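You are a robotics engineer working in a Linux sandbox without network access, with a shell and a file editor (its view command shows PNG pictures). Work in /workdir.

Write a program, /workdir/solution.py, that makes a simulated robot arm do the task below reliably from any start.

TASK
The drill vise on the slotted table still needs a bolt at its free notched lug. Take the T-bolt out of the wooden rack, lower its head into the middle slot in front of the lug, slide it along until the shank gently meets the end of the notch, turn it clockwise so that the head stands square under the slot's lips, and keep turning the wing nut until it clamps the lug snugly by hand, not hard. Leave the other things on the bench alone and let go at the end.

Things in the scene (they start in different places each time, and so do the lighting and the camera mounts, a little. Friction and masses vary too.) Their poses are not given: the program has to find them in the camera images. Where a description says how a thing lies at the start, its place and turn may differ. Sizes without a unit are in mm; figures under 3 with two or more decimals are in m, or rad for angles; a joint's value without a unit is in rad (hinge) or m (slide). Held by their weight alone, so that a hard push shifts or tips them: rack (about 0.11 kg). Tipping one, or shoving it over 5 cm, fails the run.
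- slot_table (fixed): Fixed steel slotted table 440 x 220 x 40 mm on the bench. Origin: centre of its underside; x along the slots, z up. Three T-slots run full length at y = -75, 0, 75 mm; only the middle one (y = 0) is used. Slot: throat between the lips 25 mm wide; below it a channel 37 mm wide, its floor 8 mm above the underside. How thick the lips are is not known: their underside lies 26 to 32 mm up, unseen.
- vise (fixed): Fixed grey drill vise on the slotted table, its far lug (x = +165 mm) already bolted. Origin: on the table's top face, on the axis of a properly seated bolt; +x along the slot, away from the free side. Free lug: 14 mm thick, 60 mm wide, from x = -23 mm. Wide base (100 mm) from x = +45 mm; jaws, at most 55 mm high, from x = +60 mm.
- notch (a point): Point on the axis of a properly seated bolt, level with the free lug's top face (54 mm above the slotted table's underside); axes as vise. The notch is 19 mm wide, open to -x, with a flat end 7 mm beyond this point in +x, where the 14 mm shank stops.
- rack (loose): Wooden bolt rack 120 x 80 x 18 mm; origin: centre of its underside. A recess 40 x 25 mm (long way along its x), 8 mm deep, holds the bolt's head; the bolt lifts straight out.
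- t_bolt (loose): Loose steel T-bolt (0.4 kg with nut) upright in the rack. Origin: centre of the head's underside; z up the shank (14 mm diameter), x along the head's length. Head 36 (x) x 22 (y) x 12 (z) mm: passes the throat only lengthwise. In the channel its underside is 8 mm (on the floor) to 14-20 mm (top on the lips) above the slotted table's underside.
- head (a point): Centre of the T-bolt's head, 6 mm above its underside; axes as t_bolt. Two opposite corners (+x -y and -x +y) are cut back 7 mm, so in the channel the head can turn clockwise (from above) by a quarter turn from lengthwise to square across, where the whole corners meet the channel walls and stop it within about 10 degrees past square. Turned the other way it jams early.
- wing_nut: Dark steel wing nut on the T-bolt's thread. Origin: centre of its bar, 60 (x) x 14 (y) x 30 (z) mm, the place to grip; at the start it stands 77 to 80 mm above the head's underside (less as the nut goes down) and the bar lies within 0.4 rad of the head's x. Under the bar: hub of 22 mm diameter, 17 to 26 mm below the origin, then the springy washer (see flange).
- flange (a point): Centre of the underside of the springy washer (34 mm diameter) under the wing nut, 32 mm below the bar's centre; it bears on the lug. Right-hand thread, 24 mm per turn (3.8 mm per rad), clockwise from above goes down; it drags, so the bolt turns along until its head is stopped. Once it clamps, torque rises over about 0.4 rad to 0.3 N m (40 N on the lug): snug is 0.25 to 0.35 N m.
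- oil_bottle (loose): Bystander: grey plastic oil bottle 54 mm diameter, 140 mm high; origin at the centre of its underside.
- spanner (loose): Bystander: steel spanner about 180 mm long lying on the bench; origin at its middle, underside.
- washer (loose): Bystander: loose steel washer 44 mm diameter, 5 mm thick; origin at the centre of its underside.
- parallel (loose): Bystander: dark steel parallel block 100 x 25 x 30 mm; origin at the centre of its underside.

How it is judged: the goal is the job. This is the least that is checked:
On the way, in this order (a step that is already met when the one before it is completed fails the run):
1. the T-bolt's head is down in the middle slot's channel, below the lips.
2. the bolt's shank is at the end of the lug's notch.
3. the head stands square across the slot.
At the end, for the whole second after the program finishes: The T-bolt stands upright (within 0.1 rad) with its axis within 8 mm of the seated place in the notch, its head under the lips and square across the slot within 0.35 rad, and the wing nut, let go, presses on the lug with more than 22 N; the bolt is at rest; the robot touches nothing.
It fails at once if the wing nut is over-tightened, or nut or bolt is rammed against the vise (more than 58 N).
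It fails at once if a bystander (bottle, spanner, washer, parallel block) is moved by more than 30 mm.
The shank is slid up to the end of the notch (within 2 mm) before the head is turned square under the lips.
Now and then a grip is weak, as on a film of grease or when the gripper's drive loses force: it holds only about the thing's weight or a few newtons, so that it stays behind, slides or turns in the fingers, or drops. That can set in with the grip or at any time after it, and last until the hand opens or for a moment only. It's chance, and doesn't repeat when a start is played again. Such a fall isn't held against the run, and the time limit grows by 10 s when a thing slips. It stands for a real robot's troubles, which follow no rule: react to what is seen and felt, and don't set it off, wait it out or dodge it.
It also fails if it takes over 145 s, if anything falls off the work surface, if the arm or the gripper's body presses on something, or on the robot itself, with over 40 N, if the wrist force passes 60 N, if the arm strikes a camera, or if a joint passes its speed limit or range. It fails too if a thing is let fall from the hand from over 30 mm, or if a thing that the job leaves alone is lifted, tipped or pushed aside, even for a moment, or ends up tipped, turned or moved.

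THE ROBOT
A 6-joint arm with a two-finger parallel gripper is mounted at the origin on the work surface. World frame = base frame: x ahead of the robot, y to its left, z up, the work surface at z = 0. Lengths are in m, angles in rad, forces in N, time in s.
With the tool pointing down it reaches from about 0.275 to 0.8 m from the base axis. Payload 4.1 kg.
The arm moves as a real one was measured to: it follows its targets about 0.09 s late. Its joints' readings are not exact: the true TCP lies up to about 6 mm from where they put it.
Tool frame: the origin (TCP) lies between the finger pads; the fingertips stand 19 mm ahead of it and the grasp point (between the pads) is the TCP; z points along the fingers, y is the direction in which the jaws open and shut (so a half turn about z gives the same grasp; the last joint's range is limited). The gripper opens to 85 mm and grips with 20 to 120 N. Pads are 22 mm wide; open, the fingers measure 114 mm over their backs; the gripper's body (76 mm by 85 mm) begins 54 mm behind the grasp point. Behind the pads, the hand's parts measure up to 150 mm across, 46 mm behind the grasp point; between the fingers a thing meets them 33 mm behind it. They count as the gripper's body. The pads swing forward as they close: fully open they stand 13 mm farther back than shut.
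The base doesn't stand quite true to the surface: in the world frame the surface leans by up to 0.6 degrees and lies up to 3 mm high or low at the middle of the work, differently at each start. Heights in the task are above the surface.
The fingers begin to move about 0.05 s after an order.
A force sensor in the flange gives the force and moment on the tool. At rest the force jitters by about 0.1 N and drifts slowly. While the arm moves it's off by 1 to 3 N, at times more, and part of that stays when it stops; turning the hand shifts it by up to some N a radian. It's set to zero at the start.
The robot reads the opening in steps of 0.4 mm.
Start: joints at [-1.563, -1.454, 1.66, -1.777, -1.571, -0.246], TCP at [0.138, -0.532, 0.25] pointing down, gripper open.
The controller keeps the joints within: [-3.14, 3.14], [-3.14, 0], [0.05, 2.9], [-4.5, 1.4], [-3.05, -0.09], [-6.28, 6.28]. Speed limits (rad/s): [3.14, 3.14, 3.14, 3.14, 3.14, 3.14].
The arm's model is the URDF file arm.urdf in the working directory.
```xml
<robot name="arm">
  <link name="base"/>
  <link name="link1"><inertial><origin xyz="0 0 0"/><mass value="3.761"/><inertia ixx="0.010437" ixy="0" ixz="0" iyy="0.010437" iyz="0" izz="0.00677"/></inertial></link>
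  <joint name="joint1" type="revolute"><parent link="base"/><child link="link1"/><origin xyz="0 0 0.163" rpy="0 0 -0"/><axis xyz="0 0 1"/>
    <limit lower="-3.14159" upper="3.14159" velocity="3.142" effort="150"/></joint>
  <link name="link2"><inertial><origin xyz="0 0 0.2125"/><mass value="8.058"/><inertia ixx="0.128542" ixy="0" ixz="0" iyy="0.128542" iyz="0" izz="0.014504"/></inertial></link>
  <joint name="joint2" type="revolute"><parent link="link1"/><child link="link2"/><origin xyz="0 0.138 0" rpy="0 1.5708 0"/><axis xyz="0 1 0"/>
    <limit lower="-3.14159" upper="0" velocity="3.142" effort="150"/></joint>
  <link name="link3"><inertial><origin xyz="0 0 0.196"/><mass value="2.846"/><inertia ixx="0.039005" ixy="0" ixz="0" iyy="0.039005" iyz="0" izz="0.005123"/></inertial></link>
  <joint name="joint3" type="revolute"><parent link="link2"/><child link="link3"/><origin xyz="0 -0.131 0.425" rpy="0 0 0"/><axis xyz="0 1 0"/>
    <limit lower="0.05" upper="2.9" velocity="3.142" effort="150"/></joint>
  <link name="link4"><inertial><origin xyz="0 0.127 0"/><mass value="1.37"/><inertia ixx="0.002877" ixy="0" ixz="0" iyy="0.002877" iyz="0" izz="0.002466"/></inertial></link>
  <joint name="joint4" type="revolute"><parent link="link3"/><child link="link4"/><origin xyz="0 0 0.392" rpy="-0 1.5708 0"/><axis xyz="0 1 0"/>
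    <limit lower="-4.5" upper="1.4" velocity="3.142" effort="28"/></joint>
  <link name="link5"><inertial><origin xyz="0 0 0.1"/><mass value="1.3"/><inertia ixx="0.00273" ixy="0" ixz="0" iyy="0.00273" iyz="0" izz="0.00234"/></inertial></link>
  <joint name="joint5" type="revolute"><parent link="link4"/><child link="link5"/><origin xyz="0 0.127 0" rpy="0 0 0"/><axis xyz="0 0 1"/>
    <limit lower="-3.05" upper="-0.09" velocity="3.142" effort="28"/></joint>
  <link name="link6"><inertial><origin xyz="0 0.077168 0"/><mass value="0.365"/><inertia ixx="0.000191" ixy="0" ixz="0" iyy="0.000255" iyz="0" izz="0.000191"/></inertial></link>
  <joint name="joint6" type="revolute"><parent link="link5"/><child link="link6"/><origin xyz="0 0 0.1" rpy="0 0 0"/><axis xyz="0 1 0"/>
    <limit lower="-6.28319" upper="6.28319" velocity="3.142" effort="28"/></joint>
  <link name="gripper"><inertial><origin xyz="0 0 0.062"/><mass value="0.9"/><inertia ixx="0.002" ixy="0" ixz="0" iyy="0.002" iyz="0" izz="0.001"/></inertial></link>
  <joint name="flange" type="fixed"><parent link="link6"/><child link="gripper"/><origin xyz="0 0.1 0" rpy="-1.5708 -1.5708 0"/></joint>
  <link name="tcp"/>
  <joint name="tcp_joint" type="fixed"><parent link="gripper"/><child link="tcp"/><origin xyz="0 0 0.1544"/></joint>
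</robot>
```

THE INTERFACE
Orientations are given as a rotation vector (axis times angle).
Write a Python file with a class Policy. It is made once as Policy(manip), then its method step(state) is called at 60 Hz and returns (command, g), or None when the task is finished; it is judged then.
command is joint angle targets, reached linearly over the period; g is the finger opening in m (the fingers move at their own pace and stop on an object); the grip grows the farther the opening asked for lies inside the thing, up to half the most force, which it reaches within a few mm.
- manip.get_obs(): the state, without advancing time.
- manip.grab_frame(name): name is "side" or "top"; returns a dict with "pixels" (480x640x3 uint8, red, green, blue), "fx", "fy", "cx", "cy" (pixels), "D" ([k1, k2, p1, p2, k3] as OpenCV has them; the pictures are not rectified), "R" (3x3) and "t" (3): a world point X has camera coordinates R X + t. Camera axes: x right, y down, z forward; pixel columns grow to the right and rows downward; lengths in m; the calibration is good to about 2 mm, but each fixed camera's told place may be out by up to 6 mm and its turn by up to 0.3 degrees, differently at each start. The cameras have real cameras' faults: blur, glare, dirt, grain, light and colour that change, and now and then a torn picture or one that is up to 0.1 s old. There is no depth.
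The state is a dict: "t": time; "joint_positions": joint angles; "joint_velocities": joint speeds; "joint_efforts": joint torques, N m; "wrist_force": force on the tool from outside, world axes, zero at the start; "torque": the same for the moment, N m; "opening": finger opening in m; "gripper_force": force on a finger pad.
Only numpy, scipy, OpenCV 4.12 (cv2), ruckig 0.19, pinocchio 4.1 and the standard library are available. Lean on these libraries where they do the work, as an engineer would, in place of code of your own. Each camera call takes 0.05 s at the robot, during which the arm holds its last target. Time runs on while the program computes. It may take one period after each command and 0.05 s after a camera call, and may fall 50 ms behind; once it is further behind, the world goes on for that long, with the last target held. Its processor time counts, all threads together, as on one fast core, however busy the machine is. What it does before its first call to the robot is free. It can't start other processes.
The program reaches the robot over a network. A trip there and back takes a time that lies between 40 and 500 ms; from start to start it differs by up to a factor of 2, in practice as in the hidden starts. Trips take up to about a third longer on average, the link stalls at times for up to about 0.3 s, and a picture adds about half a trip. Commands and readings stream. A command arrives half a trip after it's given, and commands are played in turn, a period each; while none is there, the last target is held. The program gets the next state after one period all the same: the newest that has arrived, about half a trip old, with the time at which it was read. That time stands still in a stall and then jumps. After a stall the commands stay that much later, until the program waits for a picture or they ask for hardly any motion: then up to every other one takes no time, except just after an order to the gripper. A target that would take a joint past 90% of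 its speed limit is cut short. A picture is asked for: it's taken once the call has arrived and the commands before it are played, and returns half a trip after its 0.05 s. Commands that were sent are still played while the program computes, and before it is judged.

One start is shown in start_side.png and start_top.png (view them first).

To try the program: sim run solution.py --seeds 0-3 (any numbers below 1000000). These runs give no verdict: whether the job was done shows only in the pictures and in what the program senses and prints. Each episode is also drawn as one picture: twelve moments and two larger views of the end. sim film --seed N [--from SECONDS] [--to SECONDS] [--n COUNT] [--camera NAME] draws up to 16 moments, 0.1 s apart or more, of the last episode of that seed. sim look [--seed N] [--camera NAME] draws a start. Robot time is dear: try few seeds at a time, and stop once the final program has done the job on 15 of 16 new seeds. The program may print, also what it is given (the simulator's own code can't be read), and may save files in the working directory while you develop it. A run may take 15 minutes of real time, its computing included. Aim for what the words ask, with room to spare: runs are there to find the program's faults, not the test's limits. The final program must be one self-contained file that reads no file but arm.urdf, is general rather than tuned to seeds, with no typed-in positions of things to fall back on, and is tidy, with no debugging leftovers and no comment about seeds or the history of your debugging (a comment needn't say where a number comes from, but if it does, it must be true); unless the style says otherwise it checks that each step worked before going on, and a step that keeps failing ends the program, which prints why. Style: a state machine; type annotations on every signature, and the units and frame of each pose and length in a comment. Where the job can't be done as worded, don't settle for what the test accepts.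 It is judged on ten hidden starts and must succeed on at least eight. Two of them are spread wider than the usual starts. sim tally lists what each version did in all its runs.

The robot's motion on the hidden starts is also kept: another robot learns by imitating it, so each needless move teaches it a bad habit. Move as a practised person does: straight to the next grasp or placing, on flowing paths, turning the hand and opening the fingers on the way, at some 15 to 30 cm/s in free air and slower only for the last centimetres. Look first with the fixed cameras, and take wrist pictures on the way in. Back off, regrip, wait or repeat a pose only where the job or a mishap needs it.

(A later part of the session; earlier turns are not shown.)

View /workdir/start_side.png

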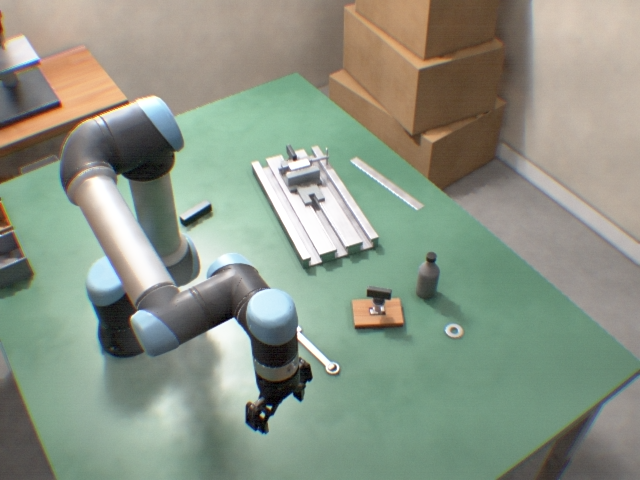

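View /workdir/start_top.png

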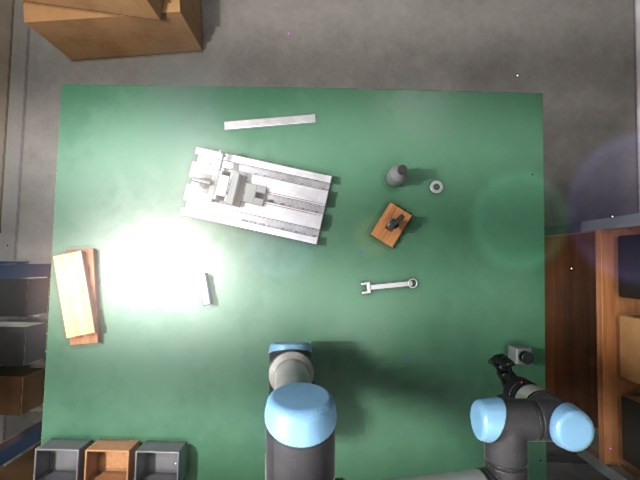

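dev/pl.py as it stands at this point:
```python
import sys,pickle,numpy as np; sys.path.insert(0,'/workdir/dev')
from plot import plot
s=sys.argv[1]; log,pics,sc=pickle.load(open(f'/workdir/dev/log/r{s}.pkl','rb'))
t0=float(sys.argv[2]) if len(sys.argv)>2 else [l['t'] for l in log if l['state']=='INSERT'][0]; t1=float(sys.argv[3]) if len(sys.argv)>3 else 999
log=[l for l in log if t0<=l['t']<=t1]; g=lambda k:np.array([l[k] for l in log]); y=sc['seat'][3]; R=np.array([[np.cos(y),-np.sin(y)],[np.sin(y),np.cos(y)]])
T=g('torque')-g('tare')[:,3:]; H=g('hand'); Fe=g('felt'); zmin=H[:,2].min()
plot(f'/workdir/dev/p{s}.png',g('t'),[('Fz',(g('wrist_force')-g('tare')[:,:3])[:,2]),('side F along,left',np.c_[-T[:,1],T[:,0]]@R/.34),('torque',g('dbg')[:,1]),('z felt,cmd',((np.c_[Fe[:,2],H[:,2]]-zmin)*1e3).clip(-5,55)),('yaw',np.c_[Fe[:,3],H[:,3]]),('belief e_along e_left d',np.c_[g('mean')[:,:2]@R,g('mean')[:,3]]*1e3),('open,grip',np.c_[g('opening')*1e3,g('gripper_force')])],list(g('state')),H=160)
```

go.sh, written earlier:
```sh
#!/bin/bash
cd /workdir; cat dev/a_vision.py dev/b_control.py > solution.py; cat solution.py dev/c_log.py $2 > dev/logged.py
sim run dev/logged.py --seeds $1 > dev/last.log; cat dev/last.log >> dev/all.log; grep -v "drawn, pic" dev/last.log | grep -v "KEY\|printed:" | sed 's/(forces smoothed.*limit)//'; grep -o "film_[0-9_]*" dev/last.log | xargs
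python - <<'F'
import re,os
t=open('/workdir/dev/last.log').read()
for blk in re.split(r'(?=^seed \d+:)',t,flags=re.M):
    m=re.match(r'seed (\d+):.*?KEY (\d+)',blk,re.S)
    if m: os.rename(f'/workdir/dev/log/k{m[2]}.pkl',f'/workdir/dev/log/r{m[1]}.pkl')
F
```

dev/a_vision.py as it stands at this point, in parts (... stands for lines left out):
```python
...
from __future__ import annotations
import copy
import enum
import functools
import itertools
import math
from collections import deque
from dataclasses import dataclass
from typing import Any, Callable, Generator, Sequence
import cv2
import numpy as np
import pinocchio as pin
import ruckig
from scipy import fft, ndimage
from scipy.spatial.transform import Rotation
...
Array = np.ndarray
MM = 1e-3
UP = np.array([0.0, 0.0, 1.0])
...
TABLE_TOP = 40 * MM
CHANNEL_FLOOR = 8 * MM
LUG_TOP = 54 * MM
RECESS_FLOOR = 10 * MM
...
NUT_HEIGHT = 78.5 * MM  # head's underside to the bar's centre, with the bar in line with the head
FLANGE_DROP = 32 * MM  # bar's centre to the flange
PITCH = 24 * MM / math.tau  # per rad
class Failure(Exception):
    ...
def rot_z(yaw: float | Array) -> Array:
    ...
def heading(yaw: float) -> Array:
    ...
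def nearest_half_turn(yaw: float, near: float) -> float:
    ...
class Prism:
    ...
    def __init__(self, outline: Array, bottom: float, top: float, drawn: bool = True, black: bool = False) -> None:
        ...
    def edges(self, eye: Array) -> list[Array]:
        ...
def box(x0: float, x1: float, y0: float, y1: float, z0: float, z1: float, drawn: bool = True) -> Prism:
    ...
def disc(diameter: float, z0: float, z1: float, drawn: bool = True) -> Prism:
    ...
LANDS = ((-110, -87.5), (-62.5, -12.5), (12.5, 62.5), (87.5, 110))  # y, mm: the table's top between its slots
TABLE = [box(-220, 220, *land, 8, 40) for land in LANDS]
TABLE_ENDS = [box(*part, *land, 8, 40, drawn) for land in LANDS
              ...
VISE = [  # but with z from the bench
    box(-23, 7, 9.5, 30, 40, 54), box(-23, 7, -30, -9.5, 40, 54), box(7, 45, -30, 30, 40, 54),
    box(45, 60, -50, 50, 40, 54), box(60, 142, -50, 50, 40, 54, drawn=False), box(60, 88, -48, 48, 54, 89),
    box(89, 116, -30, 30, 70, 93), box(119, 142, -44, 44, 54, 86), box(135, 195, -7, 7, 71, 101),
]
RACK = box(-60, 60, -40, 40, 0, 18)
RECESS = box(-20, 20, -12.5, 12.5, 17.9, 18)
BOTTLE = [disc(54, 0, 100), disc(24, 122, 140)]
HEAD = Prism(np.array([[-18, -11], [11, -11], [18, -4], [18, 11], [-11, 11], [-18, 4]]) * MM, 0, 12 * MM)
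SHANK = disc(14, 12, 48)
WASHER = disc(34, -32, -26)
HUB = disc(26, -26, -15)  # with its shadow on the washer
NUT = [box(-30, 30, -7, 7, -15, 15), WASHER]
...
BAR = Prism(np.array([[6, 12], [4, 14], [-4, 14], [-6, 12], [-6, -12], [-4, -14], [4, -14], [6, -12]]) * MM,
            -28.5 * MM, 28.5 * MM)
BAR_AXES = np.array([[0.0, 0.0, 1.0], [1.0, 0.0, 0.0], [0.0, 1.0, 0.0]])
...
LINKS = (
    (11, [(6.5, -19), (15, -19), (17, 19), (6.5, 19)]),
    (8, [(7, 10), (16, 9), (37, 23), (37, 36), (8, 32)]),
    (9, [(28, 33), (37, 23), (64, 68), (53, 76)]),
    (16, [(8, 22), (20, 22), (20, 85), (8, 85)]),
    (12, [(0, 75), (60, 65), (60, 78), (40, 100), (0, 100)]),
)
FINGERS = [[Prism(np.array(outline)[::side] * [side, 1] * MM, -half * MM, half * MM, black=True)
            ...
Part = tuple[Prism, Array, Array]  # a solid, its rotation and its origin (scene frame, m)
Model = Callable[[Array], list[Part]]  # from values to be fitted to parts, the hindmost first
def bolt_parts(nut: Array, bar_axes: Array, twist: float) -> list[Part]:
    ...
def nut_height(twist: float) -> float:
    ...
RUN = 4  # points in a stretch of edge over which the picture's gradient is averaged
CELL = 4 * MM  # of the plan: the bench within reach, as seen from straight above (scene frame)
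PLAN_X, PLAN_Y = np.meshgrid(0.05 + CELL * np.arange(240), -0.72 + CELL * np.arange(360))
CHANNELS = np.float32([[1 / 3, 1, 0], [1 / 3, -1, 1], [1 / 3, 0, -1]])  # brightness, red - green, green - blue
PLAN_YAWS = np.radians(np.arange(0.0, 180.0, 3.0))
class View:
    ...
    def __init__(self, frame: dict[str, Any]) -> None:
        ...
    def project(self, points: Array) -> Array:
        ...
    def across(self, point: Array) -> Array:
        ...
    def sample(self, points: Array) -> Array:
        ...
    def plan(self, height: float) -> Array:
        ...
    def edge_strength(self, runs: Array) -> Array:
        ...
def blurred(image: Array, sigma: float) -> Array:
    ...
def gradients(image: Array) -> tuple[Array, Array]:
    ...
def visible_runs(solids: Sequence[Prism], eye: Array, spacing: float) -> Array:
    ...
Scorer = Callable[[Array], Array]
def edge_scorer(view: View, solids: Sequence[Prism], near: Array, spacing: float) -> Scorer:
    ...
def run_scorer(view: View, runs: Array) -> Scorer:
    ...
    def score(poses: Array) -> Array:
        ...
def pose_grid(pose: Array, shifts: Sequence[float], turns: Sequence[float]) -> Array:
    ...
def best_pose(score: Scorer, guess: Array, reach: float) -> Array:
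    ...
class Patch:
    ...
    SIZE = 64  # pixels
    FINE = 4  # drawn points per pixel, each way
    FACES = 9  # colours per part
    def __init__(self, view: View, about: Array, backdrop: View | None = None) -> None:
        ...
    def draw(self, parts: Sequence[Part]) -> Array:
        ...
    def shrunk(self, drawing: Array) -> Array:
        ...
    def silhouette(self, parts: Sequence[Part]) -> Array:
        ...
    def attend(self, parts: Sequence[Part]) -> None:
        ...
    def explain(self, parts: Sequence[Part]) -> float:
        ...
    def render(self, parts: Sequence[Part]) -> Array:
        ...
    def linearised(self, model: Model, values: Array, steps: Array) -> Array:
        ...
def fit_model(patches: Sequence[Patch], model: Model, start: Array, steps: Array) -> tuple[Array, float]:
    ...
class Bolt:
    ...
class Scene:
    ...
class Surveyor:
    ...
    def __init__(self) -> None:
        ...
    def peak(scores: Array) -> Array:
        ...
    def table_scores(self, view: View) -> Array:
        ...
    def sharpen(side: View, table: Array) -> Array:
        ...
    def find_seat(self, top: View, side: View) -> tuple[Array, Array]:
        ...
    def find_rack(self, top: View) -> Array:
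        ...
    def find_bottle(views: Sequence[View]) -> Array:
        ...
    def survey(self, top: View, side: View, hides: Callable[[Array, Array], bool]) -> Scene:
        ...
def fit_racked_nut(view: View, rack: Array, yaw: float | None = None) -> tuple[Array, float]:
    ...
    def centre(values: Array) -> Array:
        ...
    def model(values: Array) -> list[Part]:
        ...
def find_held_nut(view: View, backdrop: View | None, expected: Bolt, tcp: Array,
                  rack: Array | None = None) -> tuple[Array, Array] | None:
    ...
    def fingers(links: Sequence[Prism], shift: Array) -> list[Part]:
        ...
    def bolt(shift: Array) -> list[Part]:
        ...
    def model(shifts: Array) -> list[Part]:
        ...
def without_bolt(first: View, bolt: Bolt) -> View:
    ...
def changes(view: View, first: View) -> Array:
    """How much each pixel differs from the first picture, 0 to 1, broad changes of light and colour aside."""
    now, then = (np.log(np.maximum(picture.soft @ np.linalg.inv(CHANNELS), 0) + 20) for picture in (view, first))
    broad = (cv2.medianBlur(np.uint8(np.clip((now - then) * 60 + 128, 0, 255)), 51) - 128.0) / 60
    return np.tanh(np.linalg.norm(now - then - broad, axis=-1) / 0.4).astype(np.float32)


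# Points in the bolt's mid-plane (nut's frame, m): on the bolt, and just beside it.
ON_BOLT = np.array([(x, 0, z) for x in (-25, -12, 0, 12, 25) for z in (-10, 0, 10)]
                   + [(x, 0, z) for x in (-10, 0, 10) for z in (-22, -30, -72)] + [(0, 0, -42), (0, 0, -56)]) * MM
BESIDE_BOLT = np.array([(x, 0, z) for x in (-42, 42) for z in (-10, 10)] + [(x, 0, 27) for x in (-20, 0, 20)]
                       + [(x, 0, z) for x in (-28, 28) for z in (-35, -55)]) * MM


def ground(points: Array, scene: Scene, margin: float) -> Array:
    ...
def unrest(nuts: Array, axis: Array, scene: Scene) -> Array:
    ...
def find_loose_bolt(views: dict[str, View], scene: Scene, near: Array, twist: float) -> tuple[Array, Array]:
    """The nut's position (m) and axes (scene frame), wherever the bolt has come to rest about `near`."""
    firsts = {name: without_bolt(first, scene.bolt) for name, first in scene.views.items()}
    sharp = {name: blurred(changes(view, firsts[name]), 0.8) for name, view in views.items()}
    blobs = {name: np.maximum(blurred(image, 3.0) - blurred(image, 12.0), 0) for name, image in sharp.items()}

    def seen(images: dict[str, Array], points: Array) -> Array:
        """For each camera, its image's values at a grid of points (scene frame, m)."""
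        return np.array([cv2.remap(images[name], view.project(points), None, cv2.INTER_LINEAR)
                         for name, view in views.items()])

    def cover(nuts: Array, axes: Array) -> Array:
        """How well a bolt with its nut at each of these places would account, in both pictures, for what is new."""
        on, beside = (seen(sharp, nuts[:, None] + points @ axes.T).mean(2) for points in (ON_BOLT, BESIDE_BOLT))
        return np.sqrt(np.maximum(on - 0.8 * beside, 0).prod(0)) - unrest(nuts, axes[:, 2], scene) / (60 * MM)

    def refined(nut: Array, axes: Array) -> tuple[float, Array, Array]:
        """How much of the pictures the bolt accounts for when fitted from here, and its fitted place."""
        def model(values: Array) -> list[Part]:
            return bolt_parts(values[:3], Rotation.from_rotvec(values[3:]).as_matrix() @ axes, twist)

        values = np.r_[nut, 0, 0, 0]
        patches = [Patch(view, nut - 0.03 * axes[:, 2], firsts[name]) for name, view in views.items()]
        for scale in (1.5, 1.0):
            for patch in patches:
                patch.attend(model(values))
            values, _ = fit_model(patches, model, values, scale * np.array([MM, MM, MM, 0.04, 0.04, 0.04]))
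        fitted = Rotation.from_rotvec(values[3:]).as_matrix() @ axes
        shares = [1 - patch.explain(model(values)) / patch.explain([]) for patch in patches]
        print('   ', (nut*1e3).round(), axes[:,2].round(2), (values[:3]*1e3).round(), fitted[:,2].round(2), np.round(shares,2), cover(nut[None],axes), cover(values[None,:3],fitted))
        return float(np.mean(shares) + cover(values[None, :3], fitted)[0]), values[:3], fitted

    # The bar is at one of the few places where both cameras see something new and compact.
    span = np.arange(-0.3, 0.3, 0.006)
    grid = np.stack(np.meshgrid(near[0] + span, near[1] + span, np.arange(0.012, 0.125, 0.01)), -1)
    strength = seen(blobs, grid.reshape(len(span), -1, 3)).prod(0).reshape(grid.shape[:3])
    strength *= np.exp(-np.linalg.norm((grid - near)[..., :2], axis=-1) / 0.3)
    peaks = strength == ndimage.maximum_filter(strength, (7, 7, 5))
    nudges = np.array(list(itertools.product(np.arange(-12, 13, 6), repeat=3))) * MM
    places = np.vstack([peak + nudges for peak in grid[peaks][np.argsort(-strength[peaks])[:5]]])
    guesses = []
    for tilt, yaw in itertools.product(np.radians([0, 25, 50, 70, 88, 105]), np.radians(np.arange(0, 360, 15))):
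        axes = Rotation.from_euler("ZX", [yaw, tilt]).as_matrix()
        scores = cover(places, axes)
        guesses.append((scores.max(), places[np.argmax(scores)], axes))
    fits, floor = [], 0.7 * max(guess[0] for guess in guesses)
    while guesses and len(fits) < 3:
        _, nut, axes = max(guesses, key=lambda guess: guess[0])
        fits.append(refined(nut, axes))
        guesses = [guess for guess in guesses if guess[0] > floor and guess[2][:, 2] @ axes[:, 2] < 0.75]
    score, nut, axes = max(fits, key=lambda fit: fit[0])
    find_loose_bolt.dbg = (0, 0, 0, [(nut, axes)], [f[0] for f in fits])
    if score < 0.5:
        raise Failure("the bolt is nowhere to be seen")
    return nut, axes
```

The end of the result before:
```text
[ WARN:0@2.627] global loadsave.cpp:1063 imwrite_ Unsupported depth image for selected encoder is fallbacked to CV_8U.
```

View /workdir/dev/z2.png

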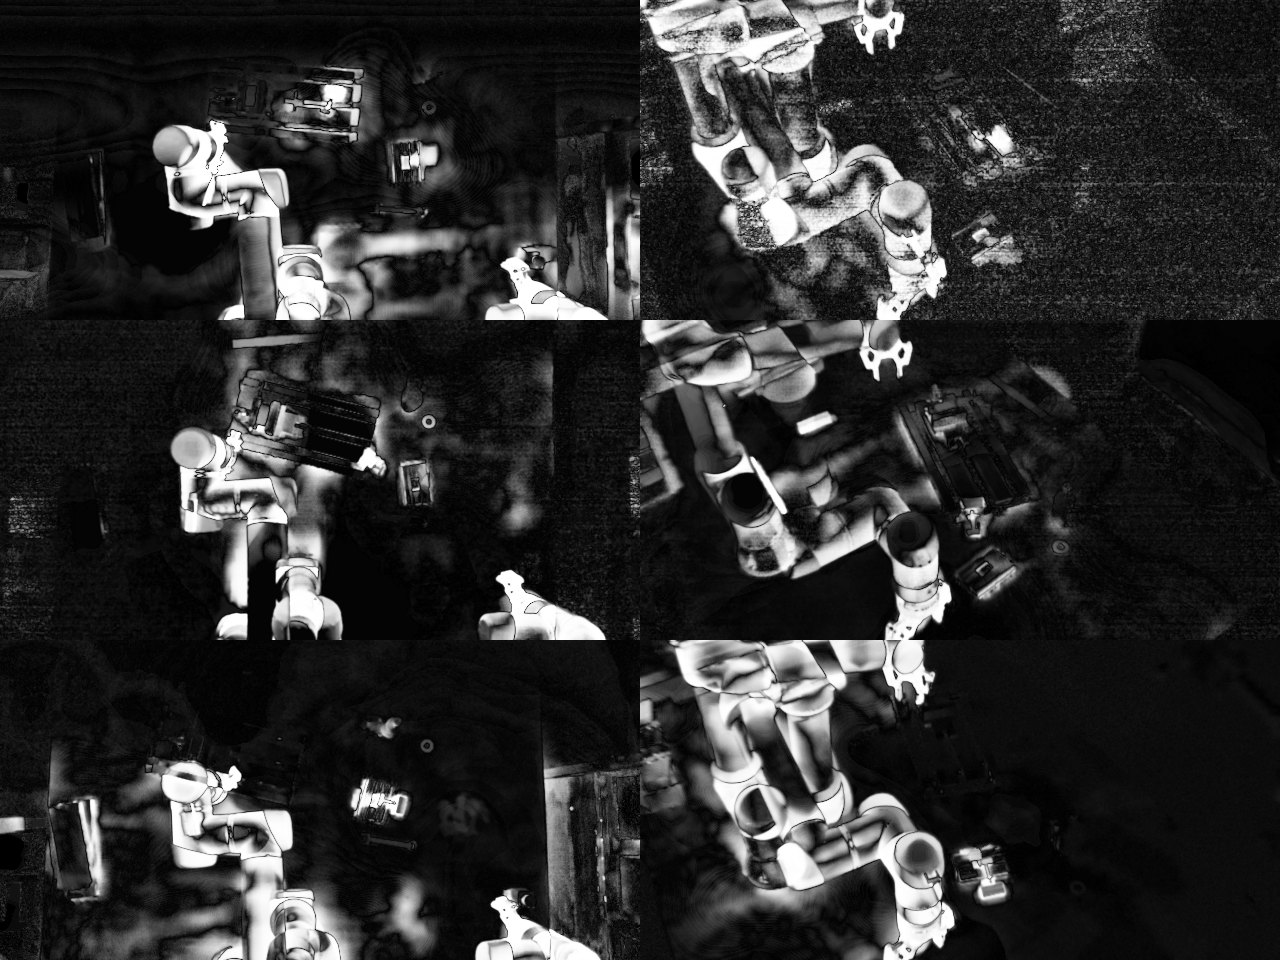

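```bash
cd /workdir && python - <<'E'
s=open('dev/a_vision.py').read()
a=s.index("    # The bar is at one of the few places")
b=s.index("    fits, floor = ")
s=s[:a]+'''    # The bar is at one of the places where both cameras see something new and compact.
    span = np.arange(-0.3, 0.3, 0.005)
    grid = np.stack(np.meshgrid(near[0] + span, near[1] + span, np.arange(0.004, 0.125, 0.007)), -1)
    grid = grid.reshape(len(span), -1, 3)
    strength = seen(blobs, grid).prod(0) * np.exp(-np.linalg.norm((grid - near)[..., :2], axis=-1) / 0.3)
    places = grid.reshape(-1, 3)[np.argsort(-strength.ravel())[:3000]]
    guesses = []
    for tilt, yaw in itertools.product(np.radians([0, 25, 50, 70, 88, 105]), np.radians(np.arange(0, 360, 15))):
        axes = Rotation.from_euler("ZX", [yaw, tilt]).as_matrix()
        nuts = places[np.argsort(-cover(places, axes))[:200]]
        scores = cover(nuts, axes) + outline(nuts, axes)
        guesses.append((scores.max(), nuts[np.argmax(scores)], axes))
'''+s[b:]
s=s.replace('''    def refined(nut: Array, axes: Array) -> tuple[float''','''    def outline(nuts: Array, axes: Array) -> Array:
        """Likewise, how well its edges would lie on the pictures' edges."""
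        runs = [visible_runs(PLAIN_BOLT, (view.eye - nuts[0]) @ axes, 3 * MM) @ axes.T for view in views.values()]
        return np.mean([view.edge_strength(nuts[:, None, None] + run) for view, run in zip(views.values(), runs)], 0)

    def refined(nut: Array, axes: Array) -> tuple[float''')
s=s.replace("# Points in the bolt's mid-plane","PLAIN_BOLT = [NUT[0], box(-7, 7, -5, 5, -66, -15), box(-18, 18, -10, 10, -78, -66)]  # nut's frame\n# Points in the bolt's mid-plane")
s=s.replace("cover(values[None,:3],fitted))","cover(values[None,:3],fitted),outline(nut[None],axes),outline(values[None,:3],fitted))")
s=s.replace("floor = [], 0.7 *","floor = [], 0.85 *")
open('dev/a_vision.py','w').write(s)
E
python dev/loose.py d17 d18 d19
```

View /workdir/dev/z1.png

```text
    [647. -90.  53.] [ 0.87 -0.5   0.03] [645. -88.  48.] [ 0.88 -0.47  0.02] [0.86 0.73] [0.53] [0.5] [1.49] [1.39]
    [637. -80.  81.] [ 0.3  -0.3   0.91] [641. -85.  62.] [ 0.4  -0.4   0.82] [0.68 0.63] [0.39] [0.37] [1.39] [1.27]
    [632. -90.  39.] [-0.71 -0.71  0.03] [634. -89.  36.] [-0.71 -0.7   0.03] [0.67 0.63] [0.47] [0.37] [1.3] [1.29]
d17 [645.16 -87.66  47.71] [ 0.88 -0.47  0.02] [0.47 0.87 0.13] [1.29 1.02 1.02] 8.0
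    [ 495. -184.   53.] [0.38 0.66 0.64] [ 494. -186.   54.] [0.36 0.66 0.66] [0.88 0.8 ] [0.47] [0.47] [2.04] [1.98]
    [ 490. -189.   18.] [ 0.48  0.84 -0.26] [ 498. -186.   23.] [ 0.56  0.82 -0.12] [0.84 0.6 ] [0.37] [0.16] [1.85] [1.75]
    [ 475. -224.   74.] [0. 0. 1.] [ 486. -214.   62.] [0.25 0.22 0.94] [0.71 0.71] [0.34] [0.14] [1.84] [1.82]
d18 [ 493.81 -185.55   53.61] [0.36 0.66 0.66] [-0.87  0.48 -0.01] [1.31 0.88 0.85] 8.0
    [ 440. -327.    4.] [-0.25 -0.93 -0.26] [ 442. -322.    7.] [-0.23 -0.93 -0.3 ] [0.87 0.88] [0.57] [0.51] [2.42] [2.57]
    [ 445. -257.   67.] [-0.11  0.41  0.91] [ 456. -246.   59.] [0.08 0.64 0.76] [0.68 0.8 ] [0.41] [0.14] [2.25] [2.1]
    [ 465. -242.   18.] [ 0.25  0.93 -0.26] [ 463. -243.   22.] [ 0.33  0.92 -0.21] [0.79 0.65] [0.45] [0.44] [2.12] [1.96]
d19 [ 441.81 -321.75    7.36] [-0.23 -0.93 -0.3 ] [ 0.97 -0.25  0.02] [1.39 0.88 1.17] 7.3
    [ 443. -326.    4.] [-0.25 -0.93 -0.26] [ 442. -322.    8.] [-0.23 -0.93 -0.3 ] [0.87 0.88] [0.54] [0.5] [2.44] [2.56]
    [ 443. -286.   81.] [0. 0. 1.] [ 442. -285.   91.] [-0.07  0.09  0.99] [0.61 0.67] [0.45] [0.42] [2.19] [2.13]
    [ 453. -236.   39.] [0.24 0.91 0.34] [ 464. -235.   40.] [0.25 0.89 0.37] [0.8  0.78] [0.42] [0.42] [2.15] [2.05]
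d19 [ 441.65 -321.84    7.61] [-0.23 -0.93 -0.3 ] [ 0.97 -0.25  0.01] [1.38 1.06 1.21] 7.6
    [ 441. -329.   11.] [-0.25 -0.93 -0.26] [ 441. -323.    9.] [-0.2  -0.85 -0.49] [0.83 0.86] [0.53] [0.48] [2.35] [2.54]
    [ 446. -259.   67.] [-0.11  0.41  0.91] [ 453. -249.   63.] [0.12 0.72 0.68] [0.56 0.79] [0.43] [0.01] [2.23] [2.02]
    [ 461. -249.   25.] [ 0.25  0.93 -0.26] [ 463. -242.   22.] [ 0.32  0.92 -0.22] [0.79 0.66] [0.36] [0.44] [2.21] [1.95]
d19 [ 441.15 -322.8     8.74] [-0.2  -0.85 -0.49] [ 0.97 -0.24  0.02] [1.32 0.69 1.16] 8.5
```

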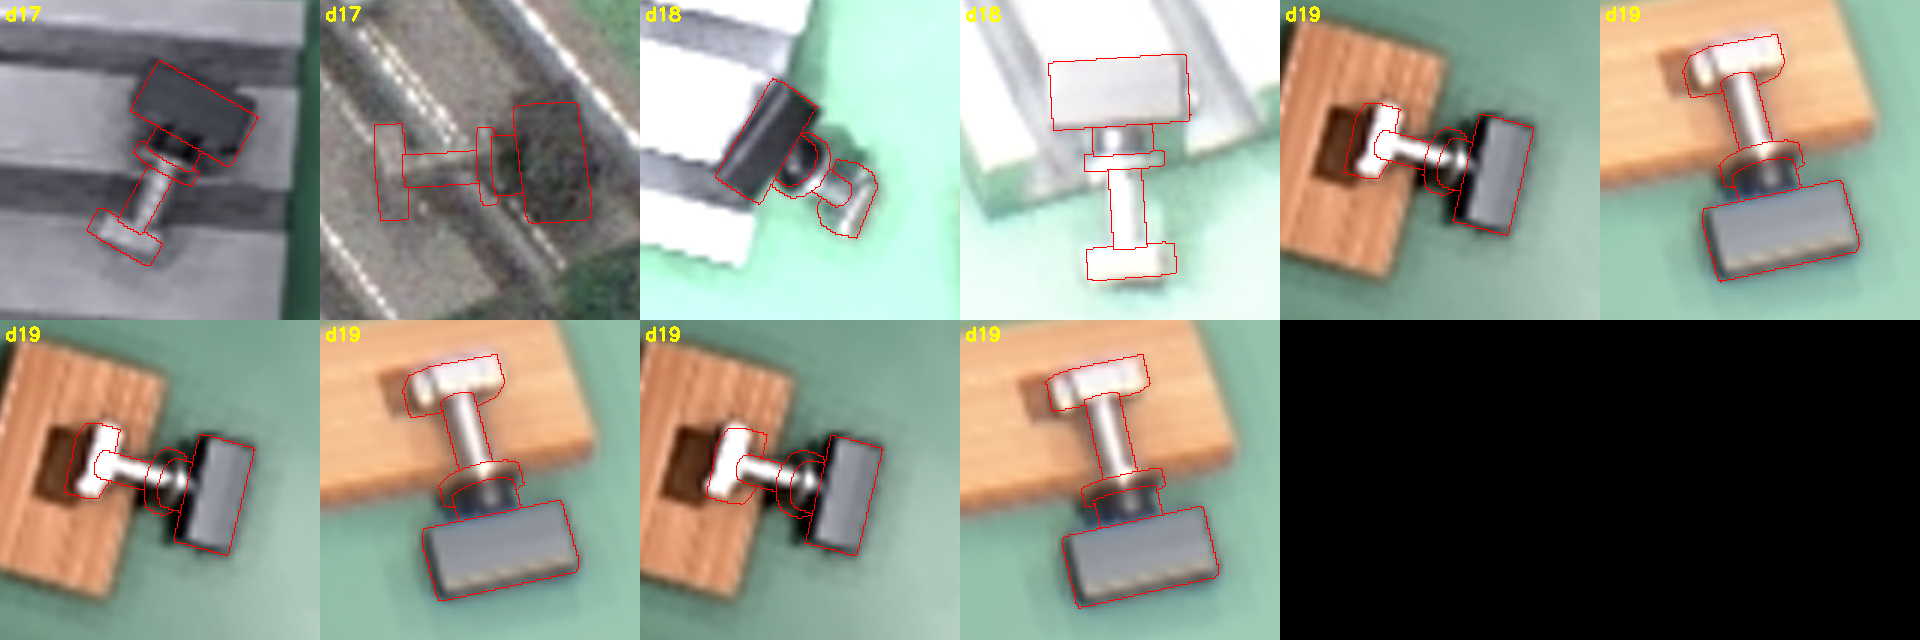

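```bash
cd /workdir && python - <<'E'
import re
s=open('dev/a_vision.py').read()
s=re.sub(r"        print\('   ', \(nut.*\n","",s)
s=s.replace("return float(np.mean(shares) + cover(values[None, :3], fitted)[0]), values[:3], fitted","return float(np.mean(shares) + cover(values[None, :3], fitted)[0]), values[:3], fitted")
s=s.replace("len(fits) < 3","len(fits) < 2").replace("if score < 0.5:","if score < 0.75:")
open('dev/a_vision.py','w').write(s)
E
cat > dev/inj.sh <<'E'
#!/bin/bash
# seed, (state, seconds into it, duration, opening mm, fake pad force)
cd /workdir
cat > dev/d_inj.py <<F

_P3=Policy
class Policy(_P3):
    inj=$2; cnt=0; over=False; on=False
    def step(s,st):
        name,t0,dur,g,fake=s.inj
        if s.on and fake: st=dict(st,gripper_force=50.)
        r=super().step(st)
        if r is None: return r
        if (s.state.name==name or s.cnt>t0*60) and not s.over:
            s.cnt+=1
            if s.cnt>t0*60:
                if not s.on: print('INJECT',s.inj,round(st['t'],1))
                s.on=True
                if s.cnt>(t0+dur)*60 or (s.opening>.02 and s.cnt>t0*60+40): s.over=True; s.on=False
                else: return r[0],max(r[1],g*1e-3)
        return r
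F
dev/go.sh $1 dev/d_inj.py
E
chmod +x dev/inj.sh; time dev/inj.sh 19 "('CARRY',.5,.25,22,0)"; dev/inj.sh 16 "('CARRY',.9,.25,22,0)"; dev/inj.sh 20 "('CARRY',0,1.0,17,0)"
```

```text
seed 19: ran (78.98 s, 5.05 s of it while the program computed)
  peaks : {'wrist_N': 22.28, 'joint_speed': 0.58}
    INJECT ('CARRY', 0.5, 0.25, 22, 0) 6.8
    CARRY: the bolt has left the fingers
    found [ 442.  -321.3    7.7] [-0.21 -0.93 -0.3 ] [ 0.97 -0.22  0.02]
    The bolt has slid down in the fingers
    floor z, left [-8.1 -1. ]
    end [6.1 6.9 0.1 1. ]
    lips 27.7 1.4
    snug [ 3.913  0.264  0.326  9.588 -0.405  0.873] [  0.   -4.2  -4.1  -4.6  -0.2 -16.5]
    REACH@0.0 GRIP@4.5 CARRY@6.3 LOCATE@7.7 ERECT@9.3 REACH@39.9 GRIP@41.7 CARRY@42.9 INSERT@45.3 BOTTOM@52.0 SLIDE@59.2 SQUARE@67.1 TIGHTEN@70.1 RELEASE@75.6 DONE@77.3
1 run
film_46_19
seed 16: ran (47.69 s, 4.36 s of it while the program computed)
  peaks : {'wrist_N': 19.07, 'joint_speed': 0.47}
    INJECT ('CARRY', 0.9, 0.25, 22, 0) 6.8
    CARRY: the bolt has left the fingers
    found [ 494.4 -249.1   79.9] [-0.02 -0.01  1.  ] [-0.8   0.6  -0.01]
    floor z, left [ 1.8 -0.2]
    end [4.5 4.5 0.1 0.4]
    lips 29.9 1.4
    snug [ 4.509  0.488  0.325  8.823 -0.435  0.622] [  3.4   3.1   1.3  -0.5  -0.5 -11.2]
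    REACH@0.0 GRIP@4.2 CARRY@5.9 LOCATE@7.7 REACH@9.3 GRIP@16.7 CARRY@17.9 INSERT@21.1 BOTTOM@24.3 SLIDE@27.3 SQUARE@33.6 TIGHTEN@37.5 RELEASE@44.0 DONE@46.0
1 run
film_47_16
seed 20: ran (35.88 s, 3.54 s of it while the program computed)
  peaks : {'wrist_N': 20.5, 'joint_speed': 0.35}
    INJECT ('CARRY', 0, 1.0, 17, 0) 5.6
    CARRY: the bolt has left the fingers
    found [ 546.8 -411.    94.3] [-0.03 -0.02  1.  ] [-0.93  0.36 -0.02]
    floor z, left [4.8 1.1]
    end [-0.7  4.   0.   2.7]
    lips 27.1 1.37
    snug [3.671 0.518 0.307 8.187 0.221 1.06 ] [  2.9   5.1   4.2   4.8   0.1 -12.5]
    REACH@0.0 GRIP@4.1 CARRY@5.6 LOCATE@7.0 REACH@8.7 GRIP@15.0 CARRY@16.0 INSERT@18.9 BOTTOM@20.5 SLIDE@22.5 SQUARE@26.1 TIGHTEN@28.4 RELEASE@32.8 DONE@34.1
1 run
film_48_20

real	1m34.913s
user	0m0.091s
sys	0m0.031s
```

```bash
cd /workdir && ls film_4[678]* ; python dev/pl.py 19 25 78
```

```text
ls: cannot access 'film_4[678]*': No such file or directory
```

```bash
cd /workdir && grep pic dev/last.log; ls; sim film --seed 19 --from 17 --to 53 --n 16 --camera side
```

```text
seed 20 drawn, picture: /workdir/pics/film_48_20.png
arm.urdf
dev
pics
solution.py
start_side.png
start_top.png
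picture: /workdir/pics/part_1_19.png
```

View /workdir/pics/part_1_19.png

View /workdir/dev/p19.png

View /workdir/pics/film_46_19.png

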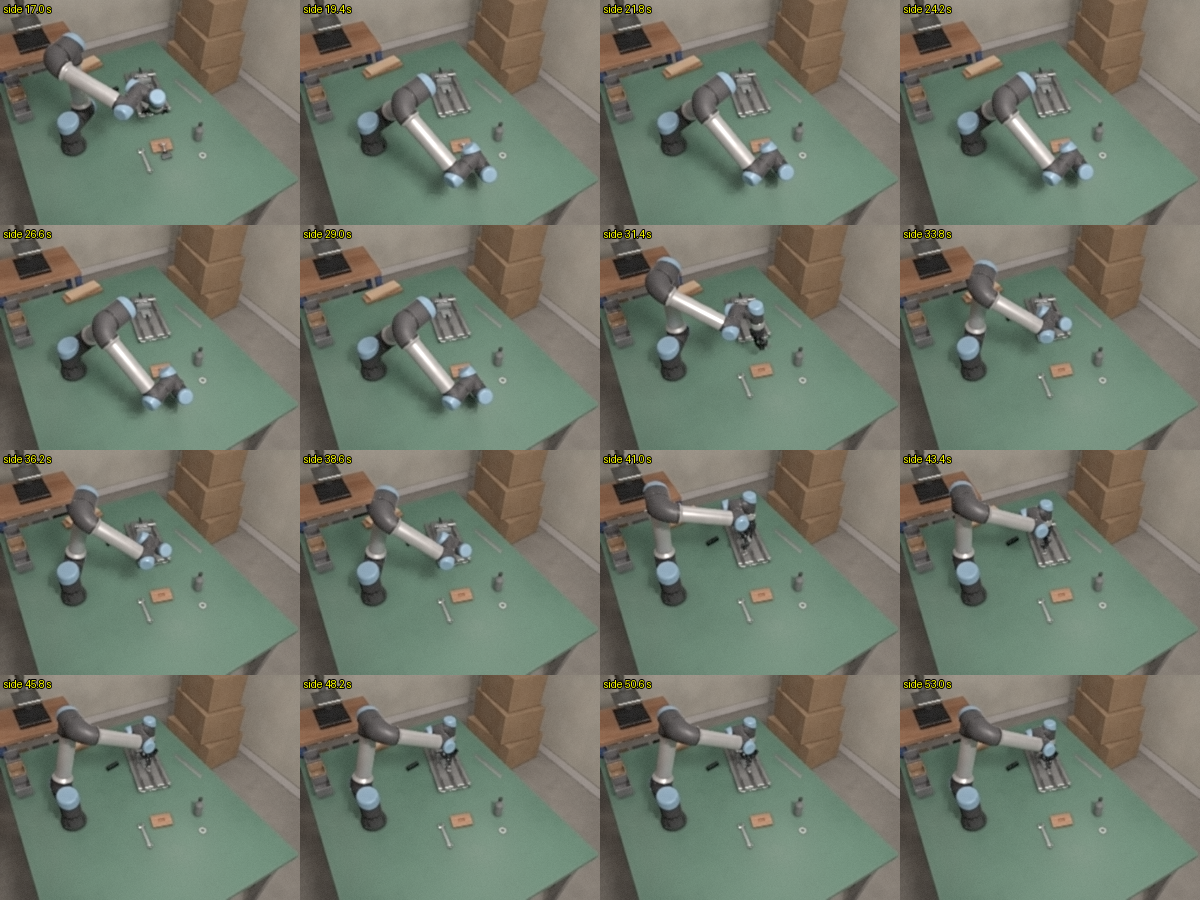

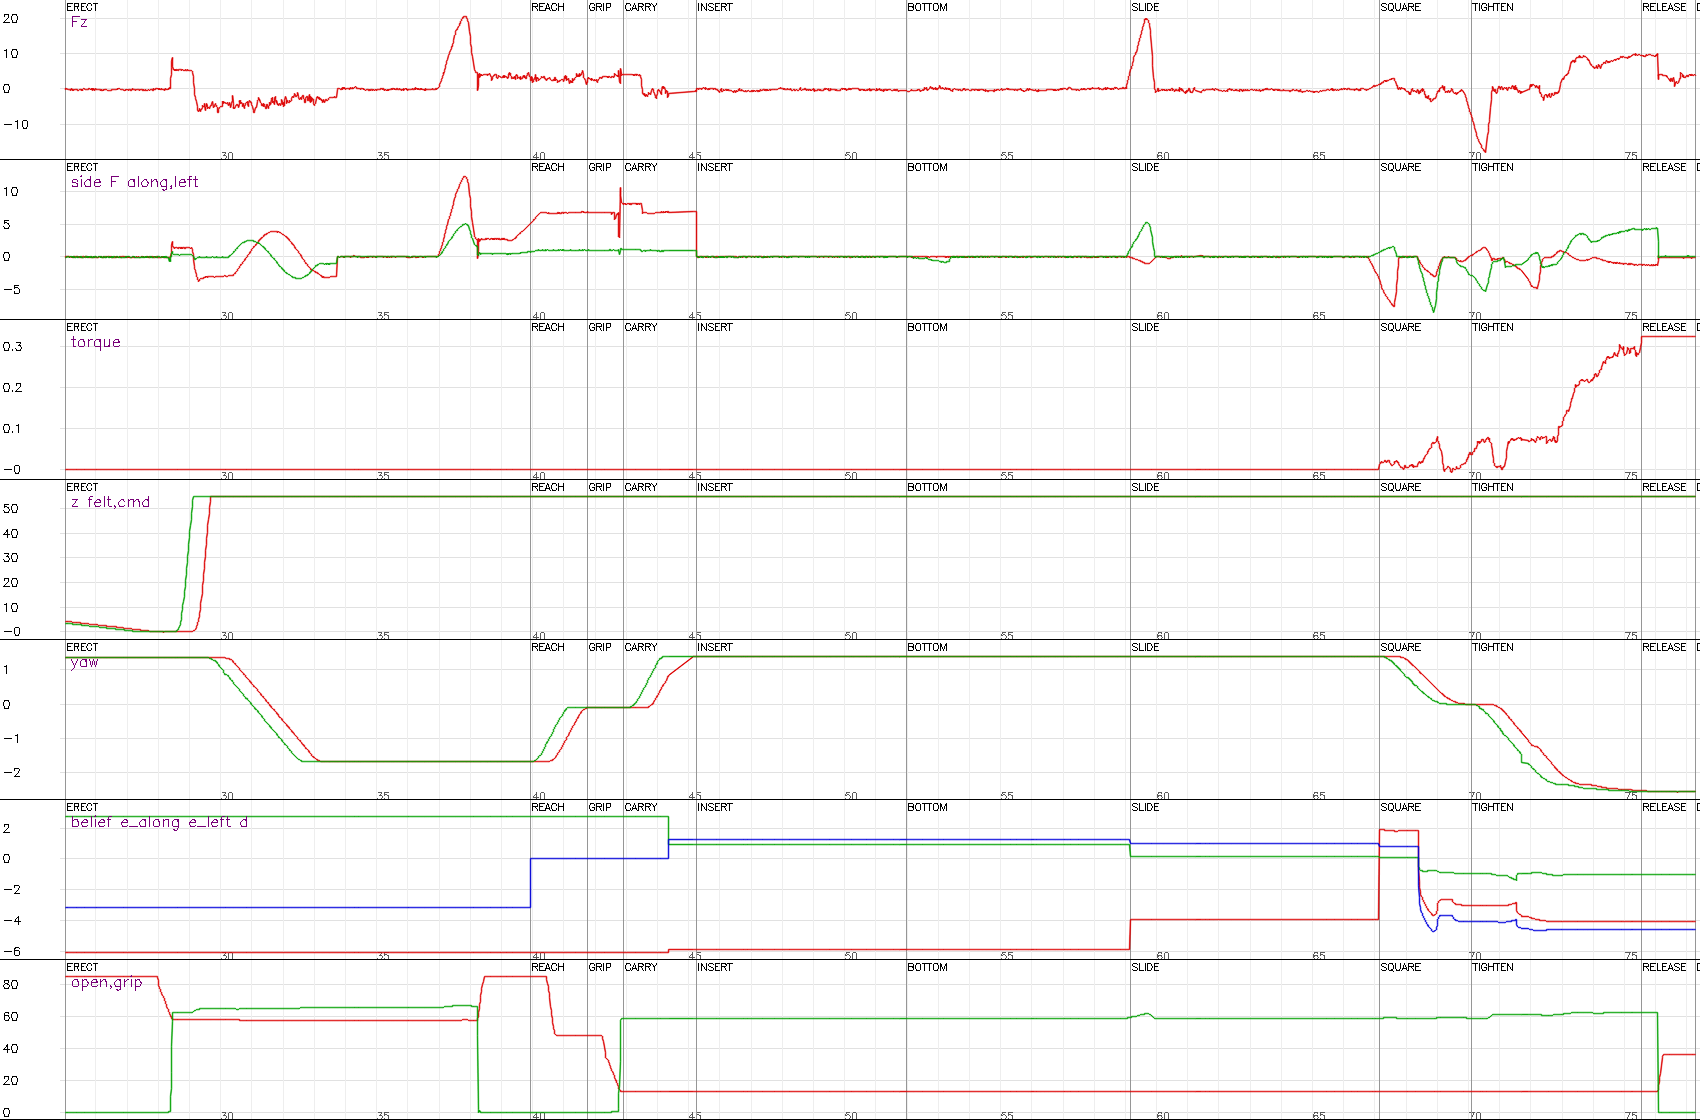

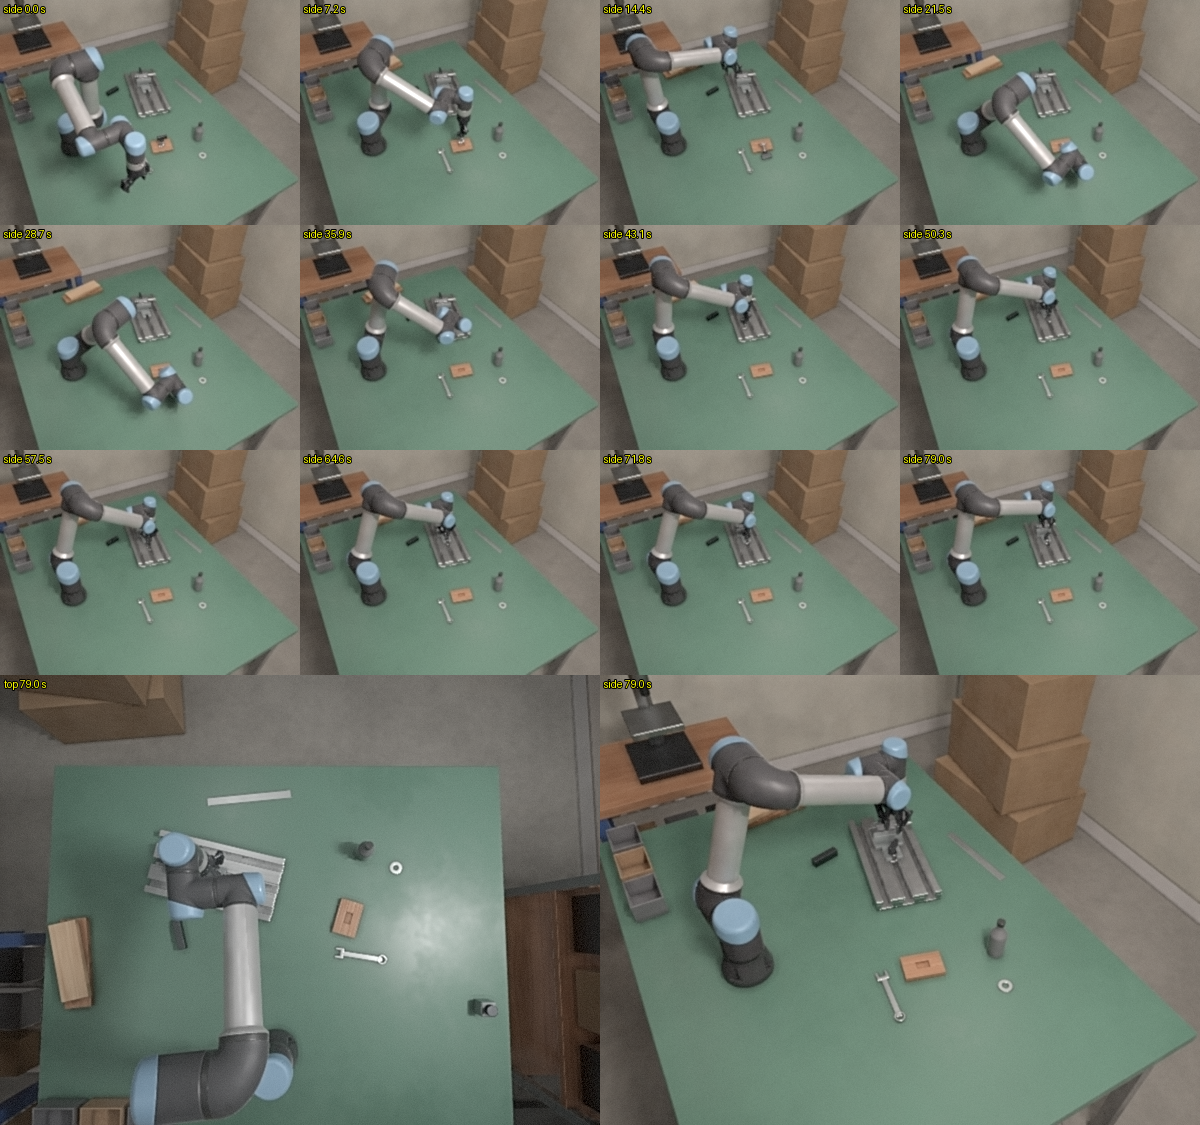

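```bash
cd /workdir && cat dev/held.py; python dev/held.py 19 16 20
```

```text
import sys,pickle; sys.path.insert(0,'/workdir')
import solution as S; from solution import *
np.set_printoptions(precision=1,suppress=True,linewidth=200)
ims=[]
for s in sys.argv[1:]:
    log,pics,sc=pickle.load(open(f'/workdir/dev/log/r{s}.pkl','rb'))
    bg=View([p for p in pics if p['state']=='SURVEY'][-1]['frame']); bg.eye=sc['views']['side']
    for st in('GRIP','CARRY'):
        p=[p for p in pics if p['state']==st][0]; ir=st=='GRIP'
        v=View(p['frame']); v.eye=sc['views']['side']+sc['side_at_rack']*ir; B=Belief(); B.mean=p['mean']
        ex=Bolt(np.r_[B.nut(p['hand']),p['hand'][3]],p['bolt']['twist'])
        find_held_nut(v,None if ir else bg,ex,p['hand'][:3]-B.mean[:3],sc['rack'] if ir else None)
        patch,model,s0,val,un=find_held_nut.dbg; print(s,st,s0*1e3,val*1e3,round(un,3),B.mean*1e3,sc['side_at_rack']*1e3)
        im=cv2.resize(p['frame']['pixels'][patch.corner[1]:,patch.corner[0]:,::-1][:64,:64],None,fx=7,fy=7,interpolation=cv2.INTER_CUBIC)
        f=cv2.resize((patch.draw(model(val))+8)//9,(448,448),interpolation=0); im[1:,1:][(f[1:,1:]!=f[:-1,1:])|(f[1:,1:]!=f[1:,:-1])]=(0,0,255); ims.append(im)
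        if not ir:
            for y in(-62.5,-12.5,12.5,62.5):
              for x in range(-220,220,6):
                q=(v.project(sc['table'][:3]+rot_z(sc['table'][3])@[x,y,40]*MM)-patch.corner+.5)*7-.5; cv2.circle(im,(int(q[0]),int(q[1])),1,(255,0,0),-1)
while len(ims)%4: ims.append(ims[0]*0)
cv2.imwrite('/workdir/dev/z1.png',np.vstack([np.hstack(ims[i:i+4]) for i in range(0,len(ims),4)]))
19 GRIP [-0.6  5.1 -0.6  7.1] [-2.7  5.   0.9 13.1] 0.109 [ -0.   0.  -0.   0.   0. -11.] [2.4 1.8 0. ]
19 CARRY [-2.8 -4.1 -2.8 -0.1] [-2.2 -5.  -5.  -2.1] 0.128 [ -4.1  -5.2  -0.    0.    0.  -11. ] [2.4 1.8 0. ]
16 GRIP [ 0.3 -0.6  0.3 -4.6] [ 1.5 -0.9 -0.9 -5.5] 0.077 [  0.   0.  -0.  -0.  -0. -11.] [-2.5 -1.7  0. ]
16 CARRY [ 0.  2.  0. -0.] [-0.5  2.8 -1.  -2.8] 0.182 [  2.    1.8  -0.    0.    0.  -11. ] [-2.5 -1.7  0. ]
20 GRIP [ 3.1 -4.2  3.1 -4.2] [ 2.1 -3.5  4.9 -7.9] 0.085 [  0.  -0.  -0.  -0.  -0. -11.] [-2.5 -7.   0. ]
20 CARRY [-5.2  1.7 -5.2 -0.3] [-4.9  1.  -3.8  1.6] 0.194 [ -0.8   5.    0.   -0.   -0.  -11. ] [-2.5 -7.   0. ]
```

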